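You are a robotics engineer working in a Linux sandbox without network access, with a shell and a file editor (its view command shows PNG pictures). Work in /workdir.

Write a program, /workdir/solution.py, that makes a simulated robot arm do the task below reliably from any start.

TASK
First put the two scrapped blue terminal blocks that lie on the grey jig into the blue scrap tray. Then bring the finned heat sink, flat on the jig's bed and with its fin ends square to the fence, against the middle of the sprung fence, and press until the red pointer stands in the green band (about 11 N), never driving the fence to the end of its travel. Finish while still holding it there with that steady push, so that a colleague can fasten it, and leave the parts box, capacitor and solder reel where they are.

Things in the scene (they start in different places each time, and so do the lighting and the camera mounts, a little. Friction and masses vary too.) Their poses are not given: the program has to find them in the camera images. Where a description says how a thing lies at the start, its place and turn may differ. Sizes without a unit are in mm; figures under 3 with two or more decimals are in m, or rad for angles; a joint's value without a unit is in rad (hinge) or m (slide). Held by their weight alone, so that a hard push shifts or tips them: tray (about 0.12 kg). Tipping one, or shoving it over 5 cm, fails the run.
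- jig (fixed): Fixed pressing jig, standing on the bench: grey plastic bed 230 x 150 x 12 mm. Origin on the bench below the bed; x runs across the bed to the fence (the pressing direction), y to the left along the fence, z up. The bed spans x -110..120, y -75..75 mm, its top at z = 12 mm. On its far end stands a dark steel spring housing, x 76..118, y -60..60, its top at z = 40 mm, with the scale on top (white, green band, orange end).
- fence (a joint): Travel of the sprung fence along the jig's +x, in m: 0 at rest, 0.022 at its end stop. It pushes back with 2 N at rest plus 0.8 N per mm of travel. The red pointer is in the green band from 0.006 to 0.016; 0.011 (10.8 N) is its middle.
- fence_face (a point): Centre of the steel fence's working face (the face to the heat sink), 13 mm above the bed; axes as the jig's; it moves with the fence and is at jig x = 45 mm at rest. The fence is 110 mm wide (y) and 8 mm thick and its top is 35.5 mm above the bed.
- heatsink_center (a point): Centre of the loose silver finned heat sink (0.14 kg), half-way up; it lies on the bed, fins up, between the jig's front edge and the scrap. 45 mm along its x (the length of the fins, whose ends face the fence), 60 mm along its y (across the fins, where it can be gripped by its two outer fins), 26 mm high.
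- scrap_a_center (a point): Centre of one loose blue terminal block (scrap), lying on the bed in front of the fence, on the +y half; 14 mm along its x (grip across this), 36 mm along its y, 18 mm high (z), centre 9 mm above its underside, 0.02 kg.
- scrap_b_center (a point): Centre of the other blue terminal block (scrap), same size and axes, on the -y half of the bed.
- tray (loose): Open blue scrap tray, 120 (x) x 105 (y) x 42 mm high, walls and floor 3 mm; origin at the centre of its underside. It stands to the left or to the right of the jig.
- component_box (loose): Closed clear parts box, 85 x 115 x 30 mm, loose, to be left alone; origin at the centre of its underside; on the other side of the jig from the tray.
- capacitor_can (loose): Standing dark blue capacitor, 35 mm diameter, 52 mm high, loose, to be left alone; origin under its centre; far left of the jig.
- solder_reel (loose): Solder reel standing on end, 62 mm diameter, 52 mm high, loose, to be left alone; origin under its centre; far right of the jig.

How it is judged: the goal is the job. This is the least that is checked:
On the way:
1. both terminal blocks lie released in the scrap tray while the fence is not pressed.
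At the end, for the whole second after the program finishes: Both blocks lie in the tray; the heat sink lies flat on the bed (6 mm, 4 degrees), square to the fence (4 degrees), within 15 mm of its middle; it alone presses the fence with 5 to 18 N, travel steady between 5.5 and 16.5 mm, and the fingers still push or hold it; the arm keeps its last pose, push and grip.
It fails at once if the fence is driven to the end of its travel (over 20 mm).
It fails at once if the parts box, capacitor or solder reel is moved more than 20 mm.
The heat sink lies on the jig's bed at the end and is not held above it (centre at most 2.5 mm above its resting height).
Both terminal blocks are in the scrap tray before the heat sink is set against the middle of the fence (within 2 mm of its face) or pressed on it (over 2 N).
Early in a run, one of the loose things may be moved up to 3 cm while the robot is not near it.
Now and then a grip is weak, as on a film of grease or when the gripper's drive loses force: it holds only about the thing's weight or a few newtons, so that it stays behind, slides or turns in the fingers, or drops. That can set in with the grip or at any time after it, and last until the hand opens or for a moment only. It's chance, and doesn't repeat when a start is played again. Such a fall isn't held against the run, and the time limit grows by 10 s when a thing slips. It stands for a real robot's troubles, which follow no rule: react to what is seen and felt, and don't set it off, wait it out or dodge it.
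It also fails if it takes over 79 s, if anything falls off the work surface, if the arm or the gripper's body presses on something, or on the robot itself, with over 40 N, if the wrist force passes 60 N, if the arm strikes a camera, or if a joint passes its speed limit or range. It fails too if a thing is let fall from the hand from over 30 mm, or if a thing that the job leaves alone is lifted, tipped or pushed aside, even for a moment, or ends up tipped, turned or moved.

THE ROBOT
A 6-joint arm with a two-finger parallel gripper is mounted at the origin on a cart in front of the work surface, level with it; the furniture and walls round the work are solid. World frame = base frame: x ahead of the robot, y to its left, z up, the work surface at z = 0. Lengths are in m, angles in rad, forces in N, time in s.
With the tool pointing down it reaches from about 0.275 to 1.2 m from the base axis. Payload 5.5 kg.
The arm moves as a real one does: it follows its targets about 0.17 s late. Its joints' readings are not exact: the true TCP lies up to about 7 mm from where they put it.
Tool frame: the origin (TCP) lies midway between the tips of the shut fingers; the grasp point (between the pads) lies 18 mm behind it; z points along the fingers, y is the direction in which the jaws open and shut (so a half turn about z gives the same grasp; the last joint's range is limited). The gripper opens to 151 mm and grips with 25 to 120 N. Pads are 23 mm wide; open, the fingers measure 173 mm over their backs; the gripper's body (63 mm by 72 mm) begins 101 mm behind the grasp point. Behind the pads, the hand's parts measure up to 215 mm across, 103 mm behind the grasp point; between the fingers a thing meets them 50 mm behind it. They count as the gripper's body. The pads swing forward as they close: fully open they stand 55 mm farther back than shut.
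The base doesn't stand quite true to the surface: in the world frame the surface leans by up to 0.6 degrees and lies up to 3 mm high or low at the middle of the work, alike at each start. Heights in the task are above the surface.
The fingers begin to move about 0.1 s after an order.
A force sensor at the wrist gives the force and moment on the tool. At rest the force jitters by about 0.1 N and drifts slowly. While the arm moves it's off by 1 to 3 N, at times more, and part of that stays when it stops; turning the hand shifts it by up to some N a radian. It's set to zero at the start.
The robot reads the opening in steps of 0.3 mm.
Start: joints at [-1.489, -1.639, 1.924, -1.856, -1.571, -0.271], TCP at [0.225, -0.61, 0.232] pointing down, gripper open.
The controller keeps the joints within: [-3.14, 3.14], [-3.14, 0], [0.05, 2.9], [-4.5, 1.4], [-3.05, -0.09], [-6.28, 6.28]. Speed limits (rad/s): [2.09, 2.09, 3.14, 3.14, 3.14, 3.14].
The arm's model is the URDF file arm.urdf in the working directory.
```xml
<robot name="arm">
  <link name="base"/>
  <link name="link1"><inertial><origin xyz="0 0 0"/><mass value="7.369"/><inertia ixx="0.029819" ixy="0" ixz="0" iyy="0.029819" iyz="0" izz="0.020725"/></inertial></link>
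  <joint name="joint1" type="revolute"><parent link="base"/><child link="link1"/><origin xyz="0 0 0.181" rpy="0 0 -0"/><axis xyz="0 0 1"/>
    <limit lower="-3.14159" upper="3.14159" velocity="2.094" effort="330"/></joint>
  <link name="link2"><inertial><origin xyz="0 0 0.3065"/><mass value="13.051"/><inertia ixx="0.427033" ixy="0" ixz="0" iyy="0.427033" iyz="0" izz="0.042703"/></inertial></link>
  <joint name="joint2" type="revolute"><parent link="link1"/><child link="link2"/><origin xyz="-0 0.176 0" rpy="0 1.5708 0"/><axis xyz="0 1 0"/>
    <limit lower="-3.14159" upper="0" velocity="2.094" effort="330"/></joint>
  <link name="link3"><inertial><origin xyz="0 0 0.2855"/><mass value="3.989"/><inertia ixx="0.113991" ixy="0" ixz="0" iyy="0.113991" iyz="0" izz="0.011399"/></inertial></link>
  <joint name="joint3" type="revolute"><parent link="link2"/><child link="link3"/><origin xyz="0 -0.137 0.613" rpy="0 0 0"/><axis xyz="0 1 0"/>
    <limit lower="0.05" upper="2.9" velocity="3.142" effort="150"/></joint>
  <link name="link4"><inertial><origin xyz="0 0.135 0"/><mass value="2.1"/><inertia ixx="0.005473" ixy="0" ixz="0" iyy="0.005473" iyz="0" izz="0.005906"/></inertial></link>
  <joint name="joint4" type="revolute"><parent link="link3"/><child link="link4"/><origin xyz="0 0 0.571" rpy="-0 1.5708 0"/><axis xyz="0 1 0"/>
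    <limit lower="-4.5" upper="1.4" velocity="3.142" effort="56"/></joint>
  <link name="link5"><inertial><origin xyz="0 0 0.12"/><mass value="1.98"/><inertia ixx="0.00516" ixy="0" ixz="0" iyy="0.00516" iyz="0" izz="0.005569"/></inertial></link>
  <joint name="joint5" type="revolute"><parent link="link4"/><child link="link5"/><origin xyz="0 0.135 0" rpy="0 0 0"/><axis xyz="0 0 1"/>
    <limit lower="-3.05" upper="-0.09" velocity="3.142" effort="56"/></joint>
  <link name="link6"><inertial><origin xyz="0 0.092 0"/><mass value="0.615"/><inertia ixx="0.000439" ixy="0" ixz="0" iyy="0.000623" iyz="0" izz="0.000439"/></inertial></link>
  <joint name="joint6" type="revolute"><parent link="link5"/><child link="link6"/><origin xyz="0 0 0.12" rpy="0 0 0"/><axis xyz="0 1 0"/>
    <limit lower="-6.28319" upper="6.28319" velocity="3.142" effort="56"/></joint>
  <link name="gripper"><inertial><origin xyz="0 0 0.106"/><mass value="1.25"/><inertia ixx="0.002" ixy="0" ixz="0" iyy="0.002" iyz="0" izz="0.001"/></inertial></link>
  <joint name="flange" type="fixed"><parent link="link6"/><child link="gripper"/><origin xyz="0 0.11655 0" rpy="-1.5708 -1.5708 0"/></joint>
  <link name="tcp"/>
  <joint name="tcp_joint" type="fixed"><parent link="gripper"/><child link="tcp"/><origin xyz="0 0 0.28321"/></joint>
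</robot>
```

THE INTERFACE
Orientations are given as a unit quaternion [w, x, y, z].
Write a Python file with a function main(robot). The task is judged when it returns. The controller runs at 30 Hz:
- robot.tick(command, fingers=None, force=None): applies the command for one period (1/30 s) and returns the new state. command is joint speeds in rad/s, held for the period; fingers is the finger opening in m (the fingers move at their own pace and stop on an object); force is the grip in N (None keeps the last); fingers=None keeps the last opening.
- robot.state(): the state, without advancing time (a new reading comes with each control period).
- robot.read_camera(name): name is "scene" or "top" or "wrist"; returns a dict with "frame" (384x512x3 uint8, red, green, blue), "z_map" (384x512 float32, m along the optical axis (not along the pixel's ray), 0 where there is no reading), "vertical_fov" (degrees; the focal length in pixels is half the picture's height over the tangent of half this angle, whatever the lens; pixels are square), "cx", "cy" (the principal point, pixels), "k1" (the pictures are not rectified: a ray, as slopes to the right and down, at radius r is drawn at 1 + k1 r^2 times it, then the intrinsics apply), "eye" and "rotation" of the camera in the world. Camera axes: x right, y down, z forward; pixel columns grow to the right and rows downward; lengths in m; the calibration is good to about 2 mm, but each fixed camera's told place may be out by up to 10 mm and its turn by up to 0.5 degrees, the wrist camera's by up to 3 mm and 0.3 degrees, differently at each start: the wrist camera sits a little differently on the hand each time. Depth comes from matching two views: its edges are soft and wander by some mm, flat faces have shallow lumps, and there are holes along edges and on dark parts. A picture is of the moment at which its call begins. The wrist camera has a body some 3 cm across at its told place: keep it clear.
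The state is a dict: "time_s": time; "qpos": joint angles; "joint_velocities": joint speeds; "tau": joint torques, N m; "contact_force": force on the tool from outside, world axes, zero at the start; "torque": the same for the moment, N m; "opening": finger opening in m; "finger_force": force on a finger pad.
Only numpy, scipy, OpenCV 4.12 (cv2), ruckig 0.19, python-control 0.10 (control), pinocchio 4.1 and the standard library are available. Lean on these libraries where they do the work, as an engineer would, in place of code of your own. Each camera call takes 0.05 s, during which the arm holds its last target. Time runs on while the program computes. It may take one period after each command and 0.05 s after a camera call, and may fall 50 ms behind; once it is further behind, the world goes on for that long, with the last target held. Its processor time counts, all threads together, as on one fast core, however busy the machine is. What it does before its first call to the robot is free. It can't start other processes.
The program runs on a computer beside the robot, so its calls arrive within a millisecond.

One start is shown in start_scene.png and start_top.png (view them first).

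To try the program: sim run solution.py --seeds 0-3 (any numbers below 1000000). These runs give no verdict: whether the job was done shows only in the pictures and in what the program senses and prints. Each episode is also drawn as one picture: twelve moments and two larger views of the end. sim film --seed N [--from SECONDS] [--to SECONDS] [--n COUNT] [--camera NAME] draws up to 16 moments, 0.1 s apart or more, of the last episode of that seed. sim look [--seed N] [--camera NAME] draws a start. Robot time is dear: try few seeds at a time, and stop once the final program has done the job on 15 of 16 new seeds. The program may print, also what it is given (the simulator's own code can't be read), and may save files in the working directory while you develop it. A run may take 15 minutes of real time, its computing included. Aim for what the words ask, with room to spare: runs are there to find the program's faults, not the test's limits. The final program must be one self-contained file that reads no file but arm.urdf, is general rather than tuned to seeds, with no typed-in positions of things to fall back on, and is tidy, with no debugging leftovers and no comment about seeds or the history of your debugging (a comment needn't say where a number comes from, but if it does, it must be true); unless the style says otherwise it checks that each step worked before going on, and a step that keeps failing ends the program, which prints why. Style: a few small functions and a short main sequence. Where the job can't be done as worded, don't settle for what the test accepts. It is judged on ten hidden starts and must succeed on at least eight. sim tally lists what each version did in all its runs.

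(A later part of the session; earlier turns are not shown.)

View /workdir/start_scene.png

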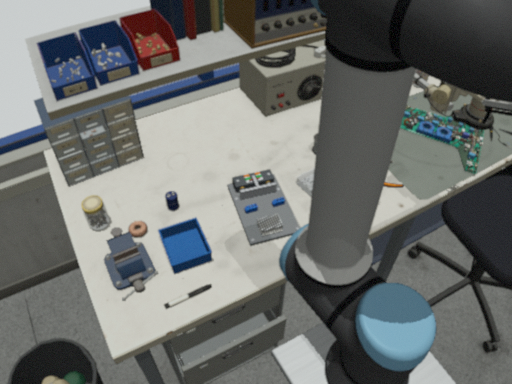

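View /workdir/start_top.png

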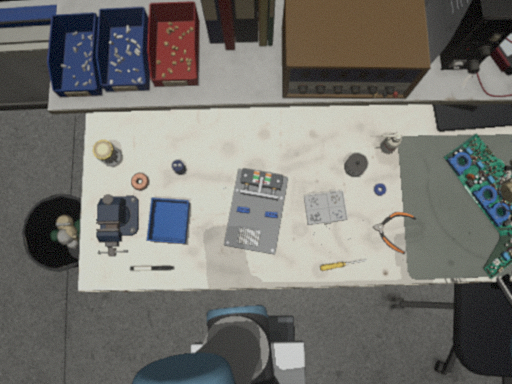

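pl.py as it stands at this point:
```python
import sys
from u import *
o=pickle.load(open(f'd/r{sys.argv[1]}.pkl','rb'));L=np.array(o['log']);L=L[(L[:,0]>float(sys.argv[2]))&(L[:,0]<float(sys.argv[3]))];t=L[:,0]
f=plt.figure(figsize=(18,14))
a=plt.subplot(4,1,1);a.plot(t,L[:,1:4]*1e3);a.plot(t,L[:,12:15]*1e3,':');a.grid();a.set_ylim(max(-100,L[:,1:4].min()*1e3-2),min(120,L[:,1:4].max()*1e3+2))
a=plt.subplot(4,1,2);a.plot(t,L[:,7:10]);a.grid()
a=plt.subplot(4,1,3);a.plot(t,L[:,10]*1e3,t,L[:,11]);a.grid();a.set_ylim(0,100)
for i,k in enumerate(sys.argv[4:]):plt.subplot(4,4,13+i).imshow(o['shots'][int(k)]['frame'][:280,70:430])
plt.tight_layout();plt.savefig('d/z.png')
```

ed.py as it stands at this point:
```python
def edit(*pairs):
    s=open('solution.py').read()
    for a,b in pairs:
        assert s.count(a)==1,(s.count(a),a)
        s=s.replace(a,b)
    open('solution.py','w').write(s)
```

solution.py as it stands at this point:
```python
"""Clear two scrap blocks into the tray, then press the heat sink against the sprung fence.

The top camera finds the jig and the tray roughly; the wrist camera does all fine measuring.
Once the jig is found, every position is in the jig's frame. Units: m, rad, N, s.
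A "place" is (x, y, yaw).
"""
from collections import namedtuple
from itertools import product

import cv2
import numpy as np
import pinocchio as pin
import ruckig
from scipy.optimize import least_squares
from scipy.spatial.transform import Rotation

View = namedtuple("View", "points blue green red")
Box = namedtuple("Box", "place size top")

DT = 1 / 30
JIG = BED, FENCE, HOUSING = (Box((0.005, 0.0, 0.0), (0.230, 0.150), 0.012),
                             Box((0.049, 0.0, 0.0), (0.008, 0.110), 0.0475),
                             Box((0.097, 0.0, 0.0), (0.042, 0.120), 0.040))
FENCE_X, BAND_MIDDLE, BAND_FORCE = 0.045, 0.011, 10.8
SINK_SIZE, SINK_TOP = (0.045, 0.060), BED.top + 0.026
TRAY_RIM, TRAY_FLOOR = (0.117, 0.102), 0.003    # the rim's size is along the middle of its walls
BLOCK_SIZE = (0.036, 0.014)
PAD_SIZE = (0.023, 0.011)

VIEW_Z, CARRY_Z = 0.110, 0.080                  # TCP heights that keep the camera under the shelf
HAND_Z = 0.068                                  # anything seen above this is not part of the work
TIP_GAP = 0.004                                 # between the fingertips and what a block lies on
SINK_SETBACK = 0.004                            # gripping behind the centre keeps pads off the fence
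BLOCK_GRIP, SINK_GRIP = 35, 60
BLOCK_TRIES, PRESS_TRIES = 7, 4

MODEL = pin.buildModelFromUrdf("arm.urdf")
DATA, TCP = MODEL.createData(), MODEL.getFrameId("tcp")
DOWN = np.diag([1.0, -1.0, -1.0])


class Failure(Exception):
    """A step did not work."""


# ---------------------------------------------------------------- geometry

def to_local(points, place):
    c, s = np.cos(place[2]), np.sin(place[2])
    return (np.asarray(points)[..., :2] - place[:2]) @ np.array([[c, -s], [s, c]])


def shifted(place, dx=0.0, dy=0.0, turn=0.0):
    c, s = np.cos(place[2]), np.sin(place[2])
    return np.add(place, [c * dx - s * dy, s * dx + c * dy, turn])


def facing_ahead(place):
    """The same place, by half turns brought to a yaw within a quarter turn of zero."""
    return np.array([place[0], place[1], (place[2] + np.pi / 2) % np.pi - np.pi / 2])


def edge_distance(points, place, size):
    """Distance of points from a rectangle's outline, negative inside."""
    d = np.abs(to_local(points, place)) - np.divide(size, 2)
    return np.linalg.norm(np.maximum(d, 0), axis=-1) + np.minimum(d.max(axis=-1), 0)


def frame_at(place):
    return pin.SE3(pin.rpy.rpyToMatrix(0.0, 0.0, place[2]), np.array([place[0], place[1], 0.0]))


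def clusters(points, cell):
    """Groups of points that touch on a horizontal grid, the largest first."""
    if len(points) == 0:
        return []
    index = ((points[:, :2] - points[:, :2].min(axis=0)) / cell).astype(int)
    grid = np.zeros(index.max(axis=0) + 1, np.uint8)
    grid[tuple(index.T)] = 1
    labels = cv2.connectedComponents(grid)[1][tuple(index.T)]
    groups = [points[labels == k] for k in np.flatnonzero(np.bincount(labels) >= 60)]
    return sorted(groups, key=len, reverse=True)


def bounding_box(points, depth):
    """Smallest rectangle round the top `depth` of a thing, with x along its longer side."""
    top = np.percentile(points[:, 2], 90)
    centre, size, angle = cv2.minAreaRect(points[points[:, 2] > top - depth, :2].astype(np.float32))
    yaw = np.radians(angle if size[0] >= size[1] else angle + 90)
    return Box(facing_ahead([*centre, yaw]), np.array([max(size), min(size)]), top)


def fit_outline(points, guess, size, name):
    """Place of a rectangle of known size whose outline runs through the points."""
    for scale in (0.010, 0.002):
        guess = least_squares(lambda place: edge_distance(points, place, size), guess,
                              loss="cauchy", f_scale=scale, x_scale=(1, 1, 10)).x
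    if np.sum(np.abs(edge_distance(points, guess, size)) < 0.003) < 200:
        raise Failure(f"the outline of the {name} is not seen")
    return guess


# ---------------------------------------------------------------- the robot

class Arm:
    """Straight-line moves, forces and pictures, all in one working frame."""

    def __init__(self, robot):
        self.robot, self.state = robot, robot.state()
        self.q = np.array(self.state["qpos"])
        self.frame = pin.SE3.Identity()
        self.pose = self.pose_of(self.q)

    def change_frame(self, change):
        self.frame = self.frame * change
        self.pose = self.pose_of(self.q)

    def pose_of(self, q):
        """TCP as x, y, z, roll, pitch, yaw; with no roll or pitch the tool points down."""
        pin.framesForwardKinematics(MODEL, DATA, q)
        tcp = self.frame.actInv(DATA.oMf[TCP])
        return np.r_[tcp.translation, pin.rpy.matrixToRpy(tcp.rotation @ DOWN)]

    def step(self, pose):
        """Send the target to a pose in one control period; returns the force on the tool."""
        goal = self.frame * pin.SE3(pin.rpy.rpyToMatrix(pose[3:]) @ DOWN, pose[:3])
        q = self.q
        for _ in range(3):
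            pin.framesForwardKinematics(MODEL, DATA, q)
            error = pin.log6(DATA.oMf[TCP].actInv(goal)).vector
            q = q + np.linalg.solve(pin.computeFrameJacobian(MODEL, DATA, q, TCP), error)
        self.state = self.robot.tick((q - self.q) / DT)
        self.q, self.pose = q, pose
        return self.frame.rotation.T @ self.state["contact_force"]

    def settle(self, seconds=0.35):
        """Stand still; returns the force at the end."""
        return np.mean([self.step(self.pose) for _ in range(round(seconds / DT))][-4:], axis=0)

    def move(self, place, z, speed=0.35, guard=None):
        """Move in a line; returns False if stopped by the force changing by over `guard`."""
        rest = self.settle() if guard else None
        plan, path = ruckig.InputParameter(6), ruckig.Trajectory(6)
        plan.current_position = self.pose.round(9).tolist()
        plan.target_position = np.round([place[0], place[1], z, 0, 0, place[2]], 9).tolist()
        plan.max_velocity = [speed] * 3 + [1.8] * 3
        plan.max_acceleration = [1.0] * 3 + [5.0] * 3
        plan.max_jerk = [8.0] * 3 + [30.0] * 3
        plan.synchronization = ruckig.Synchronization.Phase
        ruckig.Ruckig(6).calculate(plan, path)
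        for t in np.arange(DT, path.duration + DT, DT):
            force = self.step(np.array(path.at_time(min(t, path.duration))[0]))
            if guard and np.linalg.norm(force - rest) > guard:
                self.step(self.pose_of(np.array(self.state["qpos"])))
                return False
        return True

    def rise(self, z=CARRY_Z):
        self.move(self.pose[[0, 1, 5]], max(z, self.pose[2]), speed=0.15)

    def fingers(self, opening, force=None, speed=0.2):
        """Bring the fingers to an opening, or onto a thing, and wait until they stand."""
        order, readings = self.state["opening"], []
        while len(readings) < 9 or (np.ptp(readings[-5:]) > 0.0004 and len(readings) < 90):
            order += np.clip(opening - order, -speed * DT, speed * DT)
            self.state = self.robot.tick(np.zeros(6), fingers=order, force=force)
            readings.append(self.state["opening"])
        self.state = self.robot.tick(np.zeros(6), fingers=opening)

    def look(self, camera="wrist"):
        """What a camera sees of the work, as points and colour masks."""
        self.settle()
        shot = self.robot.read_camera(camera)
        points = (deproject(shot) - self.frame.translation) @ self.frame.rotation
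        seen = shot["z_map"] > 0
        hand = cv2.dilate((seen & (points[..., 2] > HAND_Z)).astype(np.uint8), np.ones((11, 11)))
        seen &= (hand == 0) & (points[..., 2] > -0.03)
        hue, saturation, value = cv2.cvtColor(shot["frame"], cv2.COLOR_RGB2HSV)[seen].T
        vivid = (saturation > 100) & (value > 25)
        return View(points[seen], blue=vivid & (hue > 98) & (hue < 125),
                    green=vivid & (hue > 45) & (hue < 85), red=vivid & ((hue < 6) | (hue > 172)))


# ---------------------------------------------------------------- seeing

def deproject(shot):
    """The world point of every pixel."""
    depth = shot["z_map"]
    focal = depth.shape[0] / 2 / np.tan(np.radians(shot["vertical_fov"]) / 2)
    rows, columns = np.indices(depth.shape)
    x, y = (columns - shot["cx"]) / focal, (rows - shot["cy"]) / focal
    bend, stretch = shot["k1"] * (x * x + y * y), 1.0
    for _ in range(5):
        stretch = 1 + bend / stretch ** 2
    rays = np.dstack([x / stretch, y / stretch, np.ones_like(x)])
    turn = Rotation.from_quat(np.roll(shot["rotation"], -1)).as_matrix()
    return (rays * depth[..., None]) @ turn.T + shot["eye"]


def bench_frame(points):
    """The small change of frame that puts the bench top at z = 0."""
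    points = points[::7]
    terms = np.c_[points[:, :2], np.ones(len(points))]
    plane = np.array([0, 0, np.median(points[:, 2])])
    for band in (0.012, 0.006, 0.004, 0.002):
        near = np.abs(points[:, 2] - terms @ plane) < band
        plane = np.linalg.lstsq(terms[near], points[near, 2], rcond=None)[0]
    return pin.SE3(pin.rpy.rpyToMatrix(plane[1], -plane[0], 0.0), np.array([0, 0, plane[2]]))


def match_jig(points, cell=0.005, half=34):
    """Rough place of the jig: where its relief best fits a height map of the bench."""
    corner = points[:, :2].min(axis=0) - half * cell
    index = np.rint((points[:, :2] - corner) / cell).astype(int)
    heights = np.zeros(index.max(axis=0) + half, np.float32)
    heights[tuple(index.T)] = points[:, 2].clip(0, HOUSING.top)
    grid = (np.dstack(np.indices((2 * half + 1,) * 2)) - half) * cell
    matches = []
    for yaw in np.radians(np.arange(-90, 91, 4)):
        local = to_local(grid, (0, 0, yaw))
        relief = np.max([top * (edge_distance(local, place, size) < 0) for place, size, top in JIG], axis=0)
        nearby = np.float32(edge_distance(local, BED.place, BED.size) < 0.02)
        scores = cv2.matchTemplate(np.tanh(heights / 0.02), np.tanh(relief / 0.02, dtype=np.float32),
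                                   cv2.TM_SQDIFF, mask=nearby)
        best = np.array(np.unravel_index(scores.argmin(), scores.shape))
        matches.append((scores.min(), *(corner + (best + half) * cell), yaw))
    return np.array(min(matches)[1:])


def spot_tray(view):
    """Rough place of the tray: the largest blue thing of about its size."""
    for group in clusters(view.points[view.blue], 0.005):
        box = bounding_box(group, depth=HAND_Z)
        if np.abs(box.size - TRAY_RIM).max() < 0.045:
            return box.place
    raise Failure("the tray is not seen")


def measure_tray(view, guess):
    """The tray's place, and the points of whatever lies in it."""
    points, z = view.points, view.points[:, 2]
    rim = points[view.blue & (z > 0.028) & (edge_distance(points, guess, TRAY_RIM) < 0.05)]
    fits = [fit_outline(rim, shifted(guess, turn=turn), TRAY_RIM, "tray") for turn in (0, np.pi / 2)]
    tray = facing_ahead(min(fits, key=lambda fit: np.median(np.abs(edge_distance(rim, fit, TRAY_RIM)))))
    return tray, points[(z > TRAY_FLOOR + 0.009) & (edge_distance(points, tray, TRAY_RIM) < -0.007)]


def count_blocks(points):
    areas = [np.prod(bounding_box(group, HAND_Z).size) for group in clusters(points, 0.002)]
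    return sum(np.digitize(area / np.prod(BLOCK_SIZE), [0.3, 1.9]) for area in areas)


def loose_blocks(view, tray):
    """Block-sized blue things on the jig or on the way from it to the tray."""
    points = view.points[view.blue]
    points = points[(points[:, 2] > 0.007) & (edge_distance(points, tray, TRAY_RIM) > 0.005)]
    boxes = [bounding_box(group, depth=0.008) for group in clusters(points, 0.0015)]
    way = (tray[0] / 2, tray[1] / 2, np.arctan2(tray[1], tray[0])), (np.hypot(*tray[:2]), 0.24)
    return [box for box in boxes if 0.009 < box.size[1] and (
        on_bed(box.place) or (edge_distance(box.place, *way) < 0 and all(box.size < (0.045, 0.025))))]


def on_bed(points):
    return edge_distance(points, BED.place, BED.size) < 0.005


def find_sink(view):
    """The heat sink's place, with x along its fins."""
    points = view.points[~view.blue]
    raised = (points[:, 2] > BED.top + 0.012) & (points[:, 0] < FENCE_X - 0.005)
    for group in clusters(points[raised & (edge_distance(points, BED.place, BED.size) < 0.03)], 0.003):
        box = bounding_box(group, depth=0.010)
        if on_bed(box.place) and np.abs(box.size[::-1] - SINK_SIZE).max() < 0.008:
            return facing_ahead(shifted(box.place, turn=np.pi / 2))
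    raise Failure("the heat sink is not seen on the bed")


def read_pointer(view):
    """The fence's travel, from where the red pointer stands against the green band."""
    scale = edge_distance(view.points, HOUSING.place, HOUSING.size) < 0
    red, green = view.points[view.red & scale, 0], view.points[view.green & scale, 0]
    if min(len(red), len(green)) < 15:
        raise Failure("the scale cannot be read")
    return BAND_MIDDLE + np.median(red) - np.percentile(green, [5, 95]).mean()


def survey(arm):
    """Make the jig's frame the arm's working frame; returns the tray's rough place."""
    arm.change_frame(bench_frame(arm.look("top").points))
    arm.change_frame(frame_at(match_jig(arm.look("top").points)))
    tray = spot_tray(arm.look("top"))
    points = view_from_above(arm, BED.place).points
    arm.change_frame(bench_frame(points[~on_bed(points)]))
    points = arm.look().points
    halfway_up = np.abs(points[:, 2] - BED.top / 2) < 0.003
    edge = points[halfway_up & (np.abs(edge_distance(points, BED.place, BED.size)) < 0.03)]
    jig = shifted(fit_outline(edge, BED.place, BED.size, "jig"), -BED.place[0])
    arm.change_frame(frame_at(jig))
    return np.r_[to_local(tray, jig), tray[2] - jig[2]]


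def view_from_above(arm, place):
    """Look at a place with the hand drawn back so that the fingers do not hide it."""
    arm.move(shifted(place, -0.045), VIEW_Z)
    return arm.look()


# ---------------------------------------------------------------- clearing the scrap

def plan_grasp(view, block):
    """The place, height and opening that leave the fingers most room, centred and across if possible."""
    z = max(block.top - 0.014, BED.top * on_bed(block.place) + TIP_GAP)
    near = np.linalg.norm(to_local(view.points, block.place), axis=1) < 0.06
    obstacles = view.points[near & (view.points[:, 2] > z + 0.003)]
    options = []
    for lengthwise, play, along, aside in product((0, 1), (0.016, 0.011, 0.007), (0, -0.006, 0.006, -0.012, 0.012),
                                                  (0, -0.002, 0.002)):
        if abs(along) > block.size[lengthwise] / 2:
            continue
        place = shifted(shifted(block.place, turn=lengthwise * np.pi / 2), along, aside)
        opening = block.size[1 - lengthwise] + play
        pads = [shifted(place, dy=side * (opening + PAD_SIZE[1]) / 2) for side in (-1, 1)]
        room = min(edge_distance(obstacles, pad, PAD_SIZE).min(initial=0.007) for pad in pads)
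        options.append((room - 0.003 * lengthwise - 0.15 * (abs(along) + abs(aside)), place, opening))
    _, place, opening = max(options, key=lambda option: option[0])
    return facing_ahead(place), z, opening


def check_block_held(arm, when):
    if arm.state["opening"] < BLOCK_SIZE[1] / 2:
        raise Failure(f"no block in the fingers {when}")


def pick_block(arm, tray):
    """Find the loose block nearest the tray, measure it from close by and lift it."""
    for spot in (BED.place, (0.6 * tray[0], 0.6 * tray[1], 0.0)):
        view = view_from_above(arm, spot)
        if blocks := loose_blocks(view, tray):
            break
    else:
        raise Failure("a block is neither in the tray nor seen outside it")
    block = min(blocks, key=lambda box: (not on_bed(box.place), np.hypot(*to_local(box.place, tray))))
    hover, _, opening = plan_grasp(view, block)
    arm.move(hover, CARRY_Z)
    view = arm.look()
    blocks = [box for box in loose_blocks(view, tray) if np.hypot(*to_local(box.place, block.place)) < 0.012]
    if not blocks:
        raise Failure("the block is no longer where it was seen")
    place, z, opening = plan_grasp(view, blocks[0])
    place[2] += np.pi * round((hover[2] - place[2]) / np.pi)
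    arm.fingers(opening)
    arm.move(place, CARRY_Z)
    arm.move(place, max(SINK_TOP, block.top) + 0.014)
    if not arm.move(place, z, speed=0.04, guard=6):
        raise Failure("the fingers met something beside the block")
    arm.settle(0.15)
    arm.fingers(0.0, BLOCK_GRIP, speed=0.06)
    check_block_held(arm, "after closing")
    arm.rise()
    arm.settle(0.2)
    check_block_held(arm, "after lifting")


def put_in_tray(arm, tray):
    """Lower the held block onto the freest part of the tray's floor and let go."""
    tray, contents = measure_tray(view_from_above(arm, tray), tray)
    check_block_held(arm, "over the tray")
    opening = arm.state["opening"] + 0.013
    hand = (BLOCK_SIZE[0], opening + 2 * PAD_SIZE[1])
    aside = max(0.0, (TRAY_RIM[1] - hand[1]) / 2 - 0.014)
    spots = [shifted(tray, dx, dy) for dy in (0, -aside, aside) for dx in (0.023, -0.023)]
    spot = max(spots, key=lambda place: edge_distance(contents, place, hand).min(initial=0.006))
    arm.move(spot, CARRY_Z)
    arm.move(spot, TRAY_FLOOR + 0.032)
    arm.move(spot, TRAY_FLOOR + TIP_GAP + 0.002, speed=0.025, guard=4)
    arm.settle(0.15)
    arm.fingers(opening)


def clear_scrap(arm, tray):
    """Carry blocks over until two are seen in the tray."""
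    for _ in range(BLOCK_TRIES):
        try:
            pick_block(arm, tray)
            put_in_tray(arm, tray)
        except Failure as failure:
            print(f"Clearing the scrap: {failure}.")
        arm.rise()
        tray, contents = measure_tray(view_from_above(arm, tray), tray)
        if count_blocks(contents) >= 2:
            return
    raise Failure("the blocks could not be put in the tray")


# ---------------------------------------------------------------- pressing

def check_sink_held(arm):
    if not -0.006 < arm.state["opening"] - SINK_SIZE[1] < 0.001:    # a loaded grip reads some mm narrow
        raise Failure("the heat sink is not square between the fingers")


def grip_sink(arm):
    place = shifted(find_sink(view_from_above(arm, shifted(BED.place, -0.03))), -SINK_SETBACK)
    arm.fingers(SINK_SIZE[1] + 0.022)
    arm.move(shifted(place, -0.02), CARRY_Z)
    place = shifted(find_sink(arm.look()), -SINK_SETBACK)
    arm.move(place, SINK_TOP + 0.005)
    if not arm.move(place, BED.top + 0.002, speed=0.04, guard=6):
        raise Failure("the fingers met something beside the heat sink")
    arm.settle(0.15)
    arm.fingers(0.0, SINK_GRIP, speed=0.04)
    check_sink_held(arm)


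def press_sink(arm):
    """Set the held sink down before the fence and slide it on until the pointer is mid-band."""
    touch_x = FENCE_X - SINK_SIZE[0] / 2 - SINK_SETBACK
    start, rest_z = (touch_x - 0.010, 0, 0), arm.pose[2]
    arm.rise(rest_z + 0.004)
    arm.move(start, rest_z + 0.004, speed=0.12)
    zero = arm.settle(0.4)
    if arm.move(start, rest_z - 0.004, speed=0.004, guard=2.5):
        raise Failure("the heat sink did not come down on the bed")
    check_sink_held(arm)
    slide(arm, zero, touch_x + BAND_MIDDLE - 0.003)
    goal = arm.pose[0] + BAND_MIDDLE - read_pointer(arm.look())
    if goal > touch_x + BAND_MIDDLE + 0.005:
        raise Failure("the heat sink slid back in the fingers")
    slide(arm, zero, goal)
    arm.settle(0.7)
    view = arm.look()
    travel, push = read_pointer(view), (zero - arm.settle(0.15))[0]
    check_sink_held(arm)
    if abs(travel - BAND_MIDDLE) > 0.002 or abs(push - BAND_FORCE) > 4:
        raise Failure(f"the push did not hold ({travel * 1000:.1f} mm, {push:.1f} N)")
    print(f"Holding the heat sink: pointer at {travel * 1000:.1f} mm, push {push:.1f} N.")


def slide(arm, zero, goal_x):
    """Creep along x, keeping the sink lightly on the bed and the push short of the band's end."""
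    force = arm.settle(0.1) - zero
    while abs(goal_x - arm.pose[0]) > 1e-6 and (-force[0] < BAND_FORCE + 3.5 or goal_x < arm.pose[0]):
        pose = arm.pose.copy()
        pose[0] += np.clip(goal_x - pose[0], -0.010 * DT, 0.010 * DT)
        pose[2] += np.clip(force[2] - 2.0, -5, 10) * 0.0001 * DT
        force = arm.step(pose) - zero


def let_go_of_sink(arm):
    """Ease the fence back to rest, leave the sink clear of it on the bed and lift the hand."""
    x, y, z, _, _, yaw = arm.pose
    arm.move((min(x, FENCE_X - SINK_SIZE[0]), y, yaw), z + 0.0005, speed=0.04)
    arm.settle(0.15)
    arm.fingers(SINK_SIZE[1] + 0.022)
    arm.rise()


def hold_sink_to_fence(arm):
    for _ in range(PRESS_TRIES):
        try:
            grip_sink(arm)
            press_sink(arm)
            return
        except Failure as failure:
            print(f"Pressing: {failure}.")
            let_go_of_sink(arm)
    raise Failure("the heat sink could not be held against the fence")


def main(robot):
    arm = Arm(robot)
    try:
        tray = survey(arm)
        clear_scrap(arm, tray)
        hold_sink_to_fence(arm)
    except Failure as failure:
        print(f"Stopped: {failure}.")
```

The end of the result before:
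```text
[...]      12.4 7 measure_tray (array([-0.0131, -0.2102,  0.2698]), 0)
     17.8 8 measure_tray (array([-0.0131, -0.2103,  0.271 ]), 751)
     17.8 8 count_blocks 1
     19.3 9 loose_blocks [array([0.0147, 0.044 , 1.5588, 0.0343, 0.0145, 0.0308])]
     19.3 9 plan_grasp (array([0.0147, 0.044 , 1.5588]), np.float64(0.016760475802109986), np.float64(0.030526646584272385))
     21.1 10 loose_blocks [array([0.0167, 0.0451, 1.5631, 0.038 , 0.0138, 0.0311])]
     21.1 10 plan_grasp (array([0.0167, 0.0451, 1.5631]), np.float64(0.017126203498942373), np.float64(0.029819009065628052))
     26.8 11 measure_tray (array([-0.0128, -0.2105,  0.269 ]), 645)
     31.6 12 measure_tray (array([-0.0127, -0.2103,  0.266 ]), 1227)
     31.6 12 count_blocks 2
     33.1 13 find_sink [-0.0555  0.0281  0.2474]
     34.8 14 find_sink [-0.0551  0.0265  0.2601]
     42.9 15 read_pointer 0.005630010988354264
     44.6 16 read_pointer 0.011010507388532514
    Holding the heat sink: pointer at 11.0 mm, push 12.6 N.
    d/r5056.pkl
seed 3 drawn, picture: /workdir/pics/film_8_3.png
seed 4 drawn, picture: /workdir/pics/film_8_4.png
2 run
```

```bash
cd /workdir; python3 pl.py 5056 35.5 47 14 15 16; cat > rv.py <<'E'
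from solution import *
import pickle, matplotlib.pyplot as plt
np.set_printoptions(precision=4,suppress=True)
def load(n): return pickle.load(open(f'd/r{n}.pkl','rb'))
def view(shot):
    class R:
        def state(s): return dict(qpos=np.array([-1.489, -1.639, 1.924, -1.856, -1.571, -0.271]))
        def read_camera(s,n): return shot
    a=Arm(R());a.frame=pin.SE3(shot['F']);a.settle=lambda:0;return a.look()
E
python3 -c "
from rv import *
f,ax=plt.subplots(2,3,figsize=(20,12))
for a,n in zip(ax,['5056','2826']):
  s=load(n)['shots'][-1];P=view(s).points;P=P[(abs(P[:,1])<.07)&(P[:,0]>-.02)]*1e3
  a[0].imshow(s['frame']);P=P[P[:,2].argsort()];a[1].scatter(-P[:,1],P[:,0],c=P[:,2],s=4,cmap='turbo');a[1].set_aspect(1);Q=P[abs(P[:,1])<22];a[2].plot(Q[:,0],Q[:,2],'.',ms=1);a[2].grid()
plt.tight_layout();plt.savefig('d/m.png')"
```

View /workdir/d/z.png

View /workdir/d/m.png

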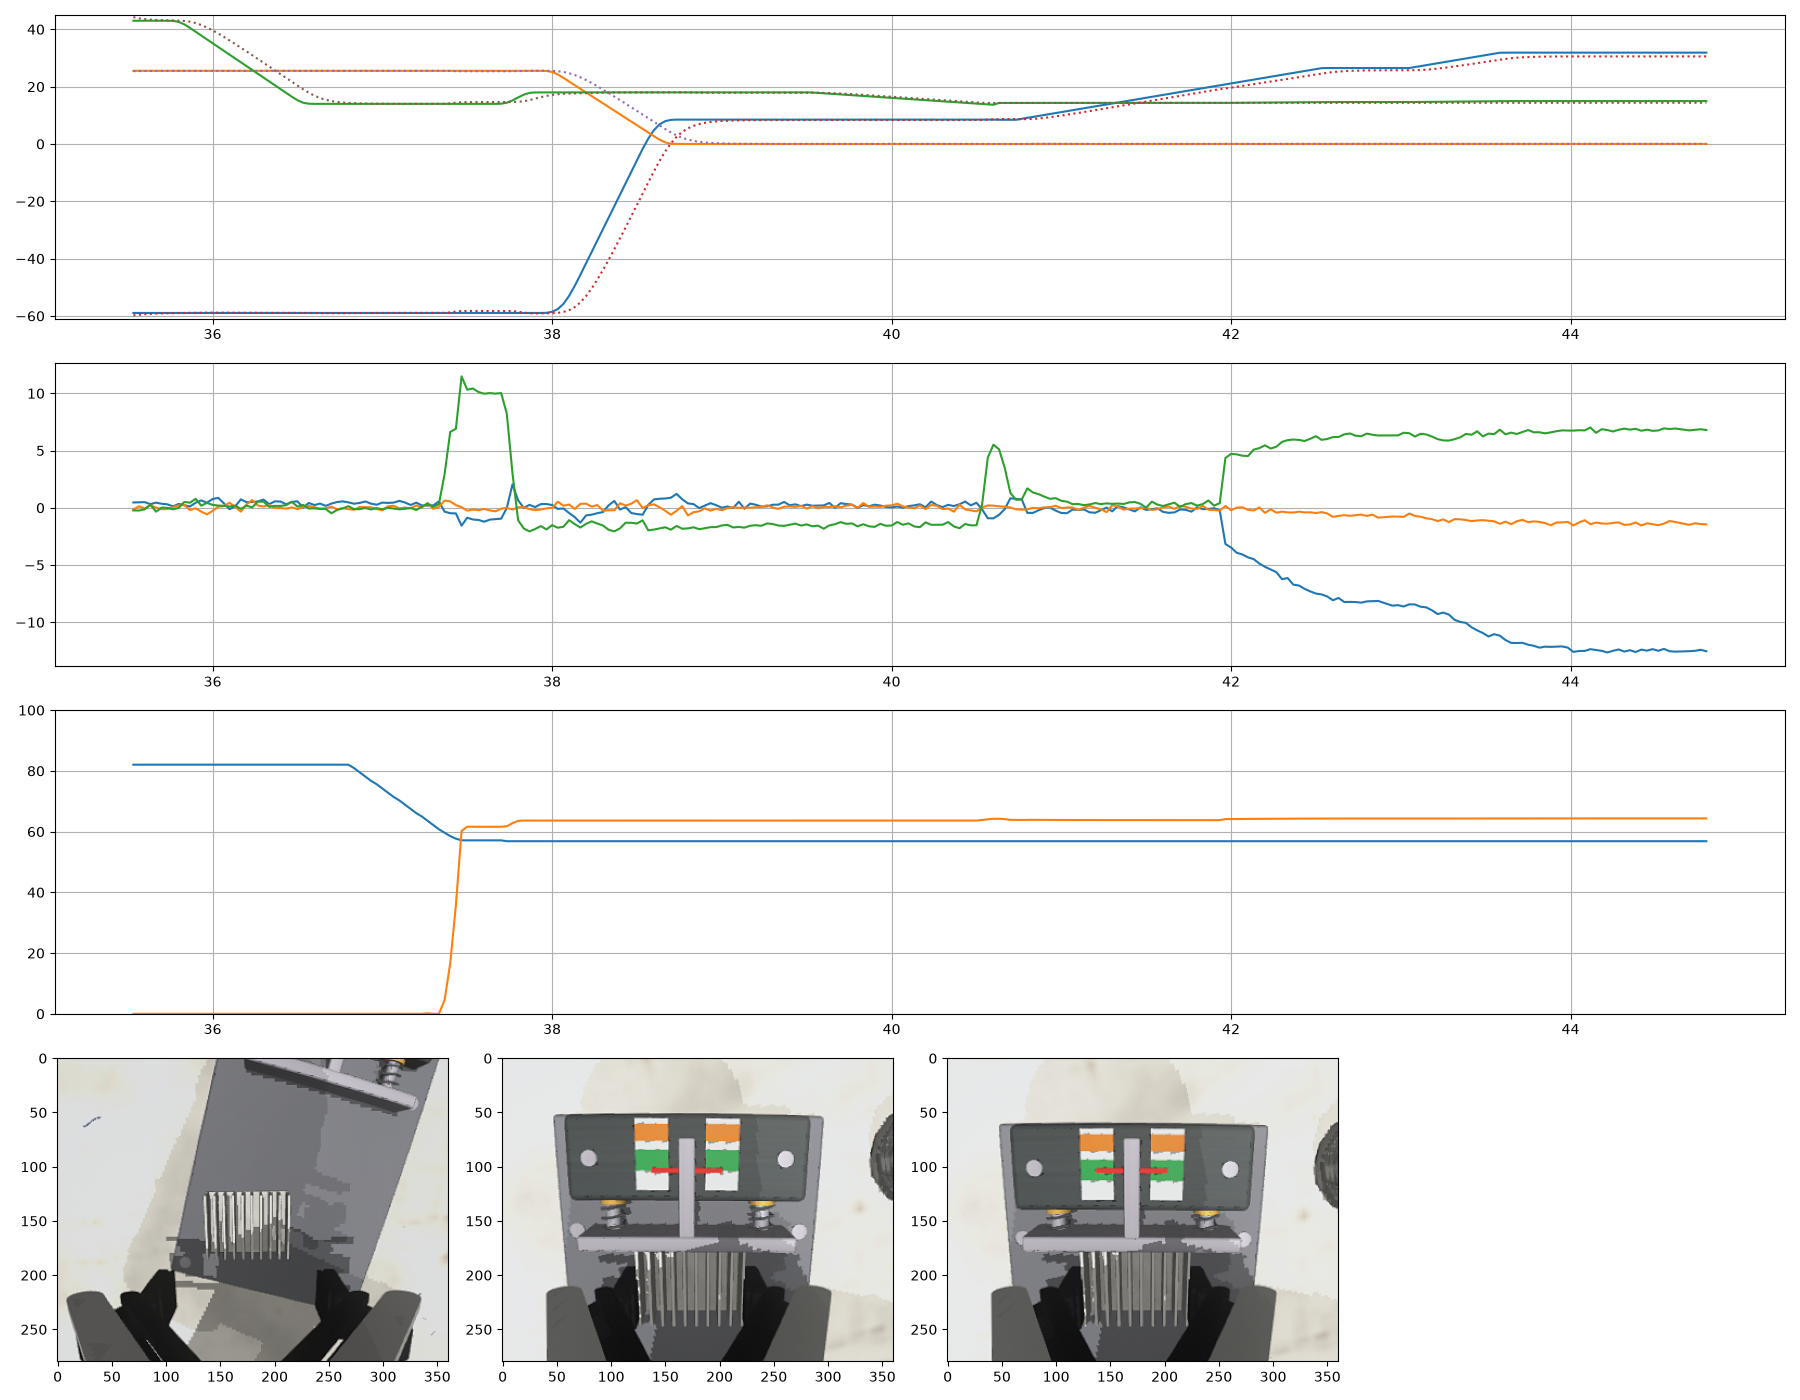

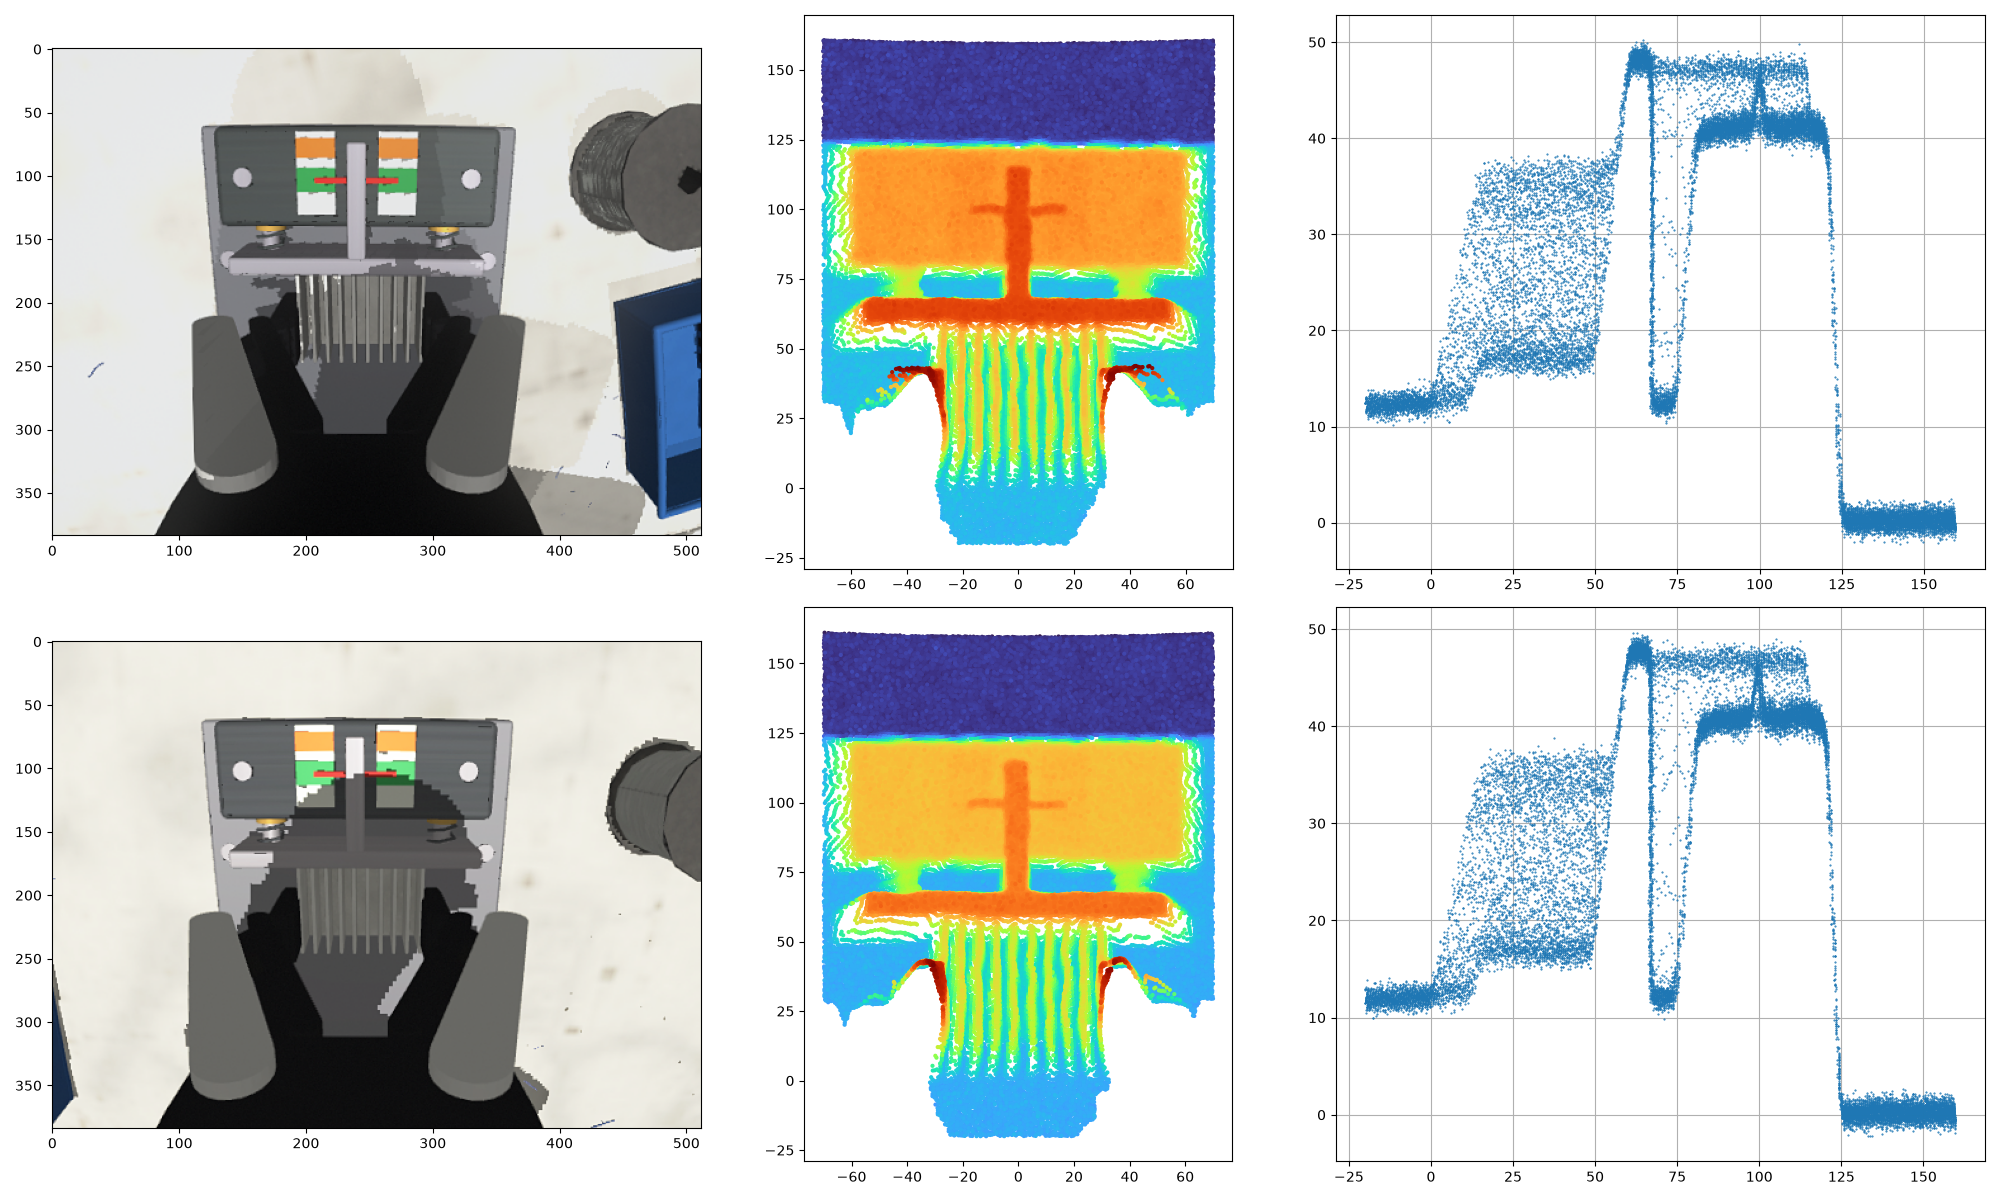

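```bash
cd /workdir; python3 - <<'E'
from ed import edit
s=open('solution.py').read()
def between(a,b): return s[s.index(a):s.index(b)]
edit(('''        vivid = (saturation > 100) & (value > 25)
        return View(points[seen], blue=vivid & (hue > 98) & (hue < 125),
''','''        vivid = (saturation > 60) & (value > 25)
        return View(points[seen], blue=vivid & (saturation > 100) & (hue > 98) & (hue < 125),
'''),
('''    def look(self, camera="wrist"):''','''    def spread_fingers(self):
        """Start opening the hand fully, out of the camera's way."""
        self.state = self.robot.tick(np.zeros(6), fingers=FULL_OPENING)

    def look(self, camera="wrist"):'''),
('PAD_SIZE = (0.023, 0.011)','PAD_SIZE, FULL_OPENING = (0.023, 0.011), 0.151'),
(between('def survey(arm)','def view_from_above'),'''def lies_flat(view, centre_x):
    """Whether the held sink's fin tops are at resting height at both ends, judged against the housing."""
    def top(place, size):
        z = view.points[edge_distance(view.points, place, size) < 0, 2]
        return np.percentile(z, 95) if len(z) else np.nan

    resting = top(shifted(HOUSING.place, dy=0.04), (0.025, 0.025)) - HOUSING.top + SINK_TOP
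    rear, front = (top((centre_x + dx, 0, 0), (0.010, 0.044)) - resting for dx in (-0.011, 0.011))
    return abs(front - rear) < 0.0012 and max(front, rear) < 0


def measure_jig(points):
    """The jig's place in its rough frame: from the bed's outline, and along x from the fence."""
    halfway_up = np.abs(points[:, 2] - BED.top / 2) < 0.003
    edge = points[halfway_up & (np.abs(edge_distance(points, BED.place, BED.size)) < 0.03)]
    jig = shifted(fit_outline(edge, BED.place, BED.size, "jig"), -BED.place[0])
    high = to_local(points[points[:, 2] > FENCE.top - 0.004], jig)
    fence = high[edge_distance(high, FENCE.place, FENCE.size) < 0.006]
    if len(fence) < 100:
        raise Failure("the fence is not seen on the jig")
    return shifted(jig, np.median(fence[:, 0]) - FENCE.place[0])


def survey(arm):
    """Make the jig's frame the arm's working frame; returns the tray's rough place."""
    arm.change_frame(bench_frame(arm.look("top").points))
    arm.change_frame(frame_at(match_jig(arm.look("top").points)))
    tray = spot_tray(arm.look("top"))
    points = view_from_above(arm, BED.place).points
    arm.change_frame(bench_frame(points[~on_bed(points)]))
    jig = measure_jig(arm.look().points)
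    arm.change_frame(frame_at(jig))
    return np.r_[to_local(tray, jig), tray[2] - jig[2]]


'''),
(between('def pick_block','    if not arm.move(place, z, speed=0.04'),'''def seek_blocks(arm, tray, spot):
    arm.spread_fingers()
    return loose_blocks(view_from_above(arm, spot), tray)


def pick_block(arm, tray, block):
    """Measure a block again from right above it, grip it and lift it."""
    arm.move(block.place, CARRY_Z)
    view = arm.look()
    blocks = [box for box in loose_blocks(view, tray) if np.hypot(*to_local(box.place, block.place)) < 0.035]
    if not blocks:
        raise Failure("the block is no longer where it was seen")
    place, z, opening = plan_grasp(view, blocks[0])
    if abs(place[2] - block.place[2]) > 2.5:
        place[2] -= np.copysign(np.pi, place[2])
    arm.move(place, CARRY_Z)
    arm.fingers(opening)
    arm.move(place, max(FENCE.top, block.top) + 0.008)
'''),
(between('def clear_scrap','# ---------------------------------------------------------------- pressing'),'''def clear_scrap(arm, tray):
    """Carry blocks over, the nearest to the tray first, until two are seen in it and none on the bed."""
    in_tray = 0
    for _ in range(BLOCK_TRIES):
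        blocks = [box for box in seek_blocks(arm, tray, BED.place) if on_bed(box.place)]
        if in_tray >= 2 and not blocks:
            return
        try:
            blocks = blocks or seek_blocks(arm, tray, (0.55 * tray[0], 0.55 * tray[1], tray[2]))
            if not blocks:
                raise Failure("a block is seen neither in the tray nor outside it")
            pick_block(arm, tray, min(blocks, key=lambda box: np.hypot(*to_local(box.place, tray))))
            put_in_tray(arm, tray)
        except Failure as failure:
            print(f"Clearing the scrap: {failure}.")
            arm.fingers(min(arm.state["opening"] + 0.008, FULL_OPENING))
        arm.rise()
        tray, contents = measure_tray(view_from_above(arm, tray), tray)
        in_tray = count_blocks(contents)
    raise Failure("the blocks could not be put in the tray")


'''),
('''    place = shifted(find_sink(view_from_above(arm, shifted(BED.place, -0.03))), -SINK_SETBACK)
    arm.fingers(SINK_SIZE[1] + 0.022)
    arm.move(shifted(place, -0.02), CARRY_Z)
''','''    """Grip the heat sink by its outer fins where it lies."""
    arm.spread_fingers()
    arm.move(shifted(find_sink(view_from_above(arm, BED.place)), -0.025), CARRY_Z)
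    arm.fingers(SINK_OPENING)
'''),
('arm.fingers(SINK_SIZE[1] + 0.022)\n    arm.rise()','arm.fingers(SINK_OPENING)\n    arm.rise()'),
('BLOCK_GRIP, SINK_GRIP =','SINK_OPENING = SINK_SIZE[1] + 0.022\nTOUCH_X = FENCE_X - SINK_SIZE[0] / 2 - SINK_SETBACK    # of the TCP, as the sink meets the fence\nBLOCK_GRIP, SINK_GRIP ='),
(between('def press_sink','def slide('),'''def set_sink_down(arm):
    """Stand the held sink on the bed, square before the fence; returns the force read while it hung free."""
    start, rest_z = (TOUCH_X - 0.010, 0, 0), arm.pose[2]
    arm.rise(rest_z + 0.004)
    arm.move(start, rest_z + 0.004, speed=0.12)
    zero = arm.settle()
    check_sink_held(arm)
    if arm.move(start, rest_z - 0.003, speed=0.004, guard=2.5):
        raise Failure("the heat sink was not felt to come down on the bed")
    return zero


def press_sink(arm, zero):
    """Slide the sink on until the pointer is mid-band, and check that it all stays so."""
    slide(arm, zero, TOUCH_X + BAND_MIDDLE - 0.002)
    goal = arm.pose[0] + BAND_MIDDLE - read_pointer(arm.look())
    if goal > TOUCH_X + BAND_MIDDLE + 0.007:
        raise Failure("the heat sink slid back in the fingers")
    slide(arm, zero, goal)
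    first_push = (zero - arm.settle(0.5))[0]
    view = arm.look()
    travel, push = read_pointer(view), (zero - arm.settle(0.15))[0]
    check_sink_held(arm)
    if abs(travel - BAND_MIDDLE) > 0.002 or abs(push - BAND_FORCE) > 5 or abs(push - first_push) > 1:
        raise Failure(f"the push did not hold ({travel * 1000:.1f} mm, {push:.1f} N)")
    if not lies_flat(view, FENCE_X + travel - SINK_SIZE[0] / 2):
        raise Failure("the heat sink does not lie flat on the bed")
    print(f"Holding the heat sink: pointer at {travel * 1000:.1f} mm, {push:.1f} N at the wrist.")


'''),
('press_sink(arm)\n','press_sink(arm, set_sink_down(arm))\n'),
('BAND_FORCE + 3.5','BAND_FORCE + 4.5'),
)
E
python3 -c "
from rv import *
for n in ['5056','2826']:
  for s in load(n)['shots'][-2:]:
    v=view(s);t=read_pointer(v);c=.045+t-.0225+.002
    top=lambda p,z:np.percentile(v.points[edge_distance(v.points,p,z)<0,2],95)
    r=top(shifted(HOUSING.place,dy=.04),(.025,.025))-.002
    print(t,[round(1e3*(top((c+d,0,0),(.01,.044))-r),2) for d in(-.011,.011)])
"; cat solution.py tail.py > dev.py; sim run dev.py --seeds 5-8 > o.txt; grep -vE "plan_grasp|frame_at|match_jig|measure_tray|loose_blocks|spot_tray" o.txt
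```

```text
0.005795147855442176 [np.float64(-3.36), np.float64(-3.08)]
0.011350908699259532 [np.float64(-3.45), np.float64(-3.17)]
0.0055325210980432665 [np.float64(-3.36), np.float64(-3.32)]
0.010826511399077948 [np.float64(-3.46), np.float64(-3.09)]
seed 5: ran (47.56 s, 0.62 s of it while the program computed)
  peaks (forces smoothed over 0.04 s; joint_speed as a share of its limit): {'wrist_N': 17.79, 'joint_speed': 0.71}
  printed:
     18.5 8 count_blocks 1
     32.9 12 count_blocks 2
     35.0 14 find_sink [-0.0718  0.0157 -0.2191]
     36.7 15 find_sink [-0.0719  0.0157 -0.2331]
     45.0 16 read_pointer 0.0096919319385919
     46.1 17 read_pointer 0.010723806625515295
    Holding the heat sink: pointer at 10.7 mm, 12.2 N at the wrist.
    d/r3964.pkl
seed 6: ran (48.23 s, 0.83 s of it while the program computed)
  peaks (forces smoothed over 0.04 s; joint_speed as a share of its limit): {'wrist_N': 14.27, 'joint_speed': 0.6}
  printed:
     19.0 8 count_blocks 1
     33.7 12 count_blocks 2
     35.7 14 find_sink [-0.0634  0.007  -0.0957]
     37.4 15 find_sink [-0.0624  0.0064 -0.1131]
     45.6 16 read_pointer 0.009377872270787097
     46.8 17 read_pointer 0.010708091529042951
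    Holding the heat sink: pointer at 10.7 mm, 12.6 N at the wrist.
    d/r4338.pkl
seed 7: ran (66.34 s, 0.46 s of it while the program computed)
  peaks (forces smoothed over 0.04 s; joint_speed as a share of its limit): {'wrist_N': 12.78, 'joint_speed': 0.69}
  printed:
    Clearing the scrap: no block in the fingers after lifting.
     13.7 7 count_blocks 0
     28.4 11 count_blocks 1
     42.0 15 count_blocks 2
     43.9 17 find_sink [-0.0668  0.0122 -1.3938]
     46.3 18 find_sink [-0.0641  0.0156 -1.3793]
     54.9 19 read_pointer 0.0013760856816926459
    Pressing: the heat sink slid back in the fingers.
    Pressing: the heat sink is not seen on the bed.
     59.6 21 find_sink [-0.0044 -0.0015  0.008 ]
    Pressing: the heat sink is not seen on the bed.
     62.8 23 find_sink [-0.0042 -0.0013  0.0014]
    Pressing: the heat sink is not seen on the bed.
    Stopped: the heat sink could not be held against the fence.
    d/r8294.pkl
seed 8: ran (48.01 s, 0.61 s of it while the program computed)
  peaks (forces smoothed over 0.04 s; joint_speed as a share of its limit): {'wrist_N': 14.09, 'joint_speed': 0.79}
  printed:
     18.9 8 count_blocks 1
     33.7 12 count_blocks 2
     35.6 14 find_sink [-0.0681 -0.0107  0.1889]
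     37.4 15 find_sink [-0.0662 -0.0117  0.2143]
     45.5 16 read_pointer 0.010709436915996032
     46.5 17 read_pointer 0.011208313869418243
    Holding the heat sink: pointer at 11.2 mm, 12.3 N at the wrist.
    d/r1506.pkl
seed 5 drawn, picture: /workdir/pics/film_12_5.png
seed 6 drawn, picture: /workdir/pics/film_12_6.png
seed 7 drawn, picture: /workdir/pics/film_12_7.png
seed 8 drawn, picture: /workdir/pics/film_12_8.png
4 run
```

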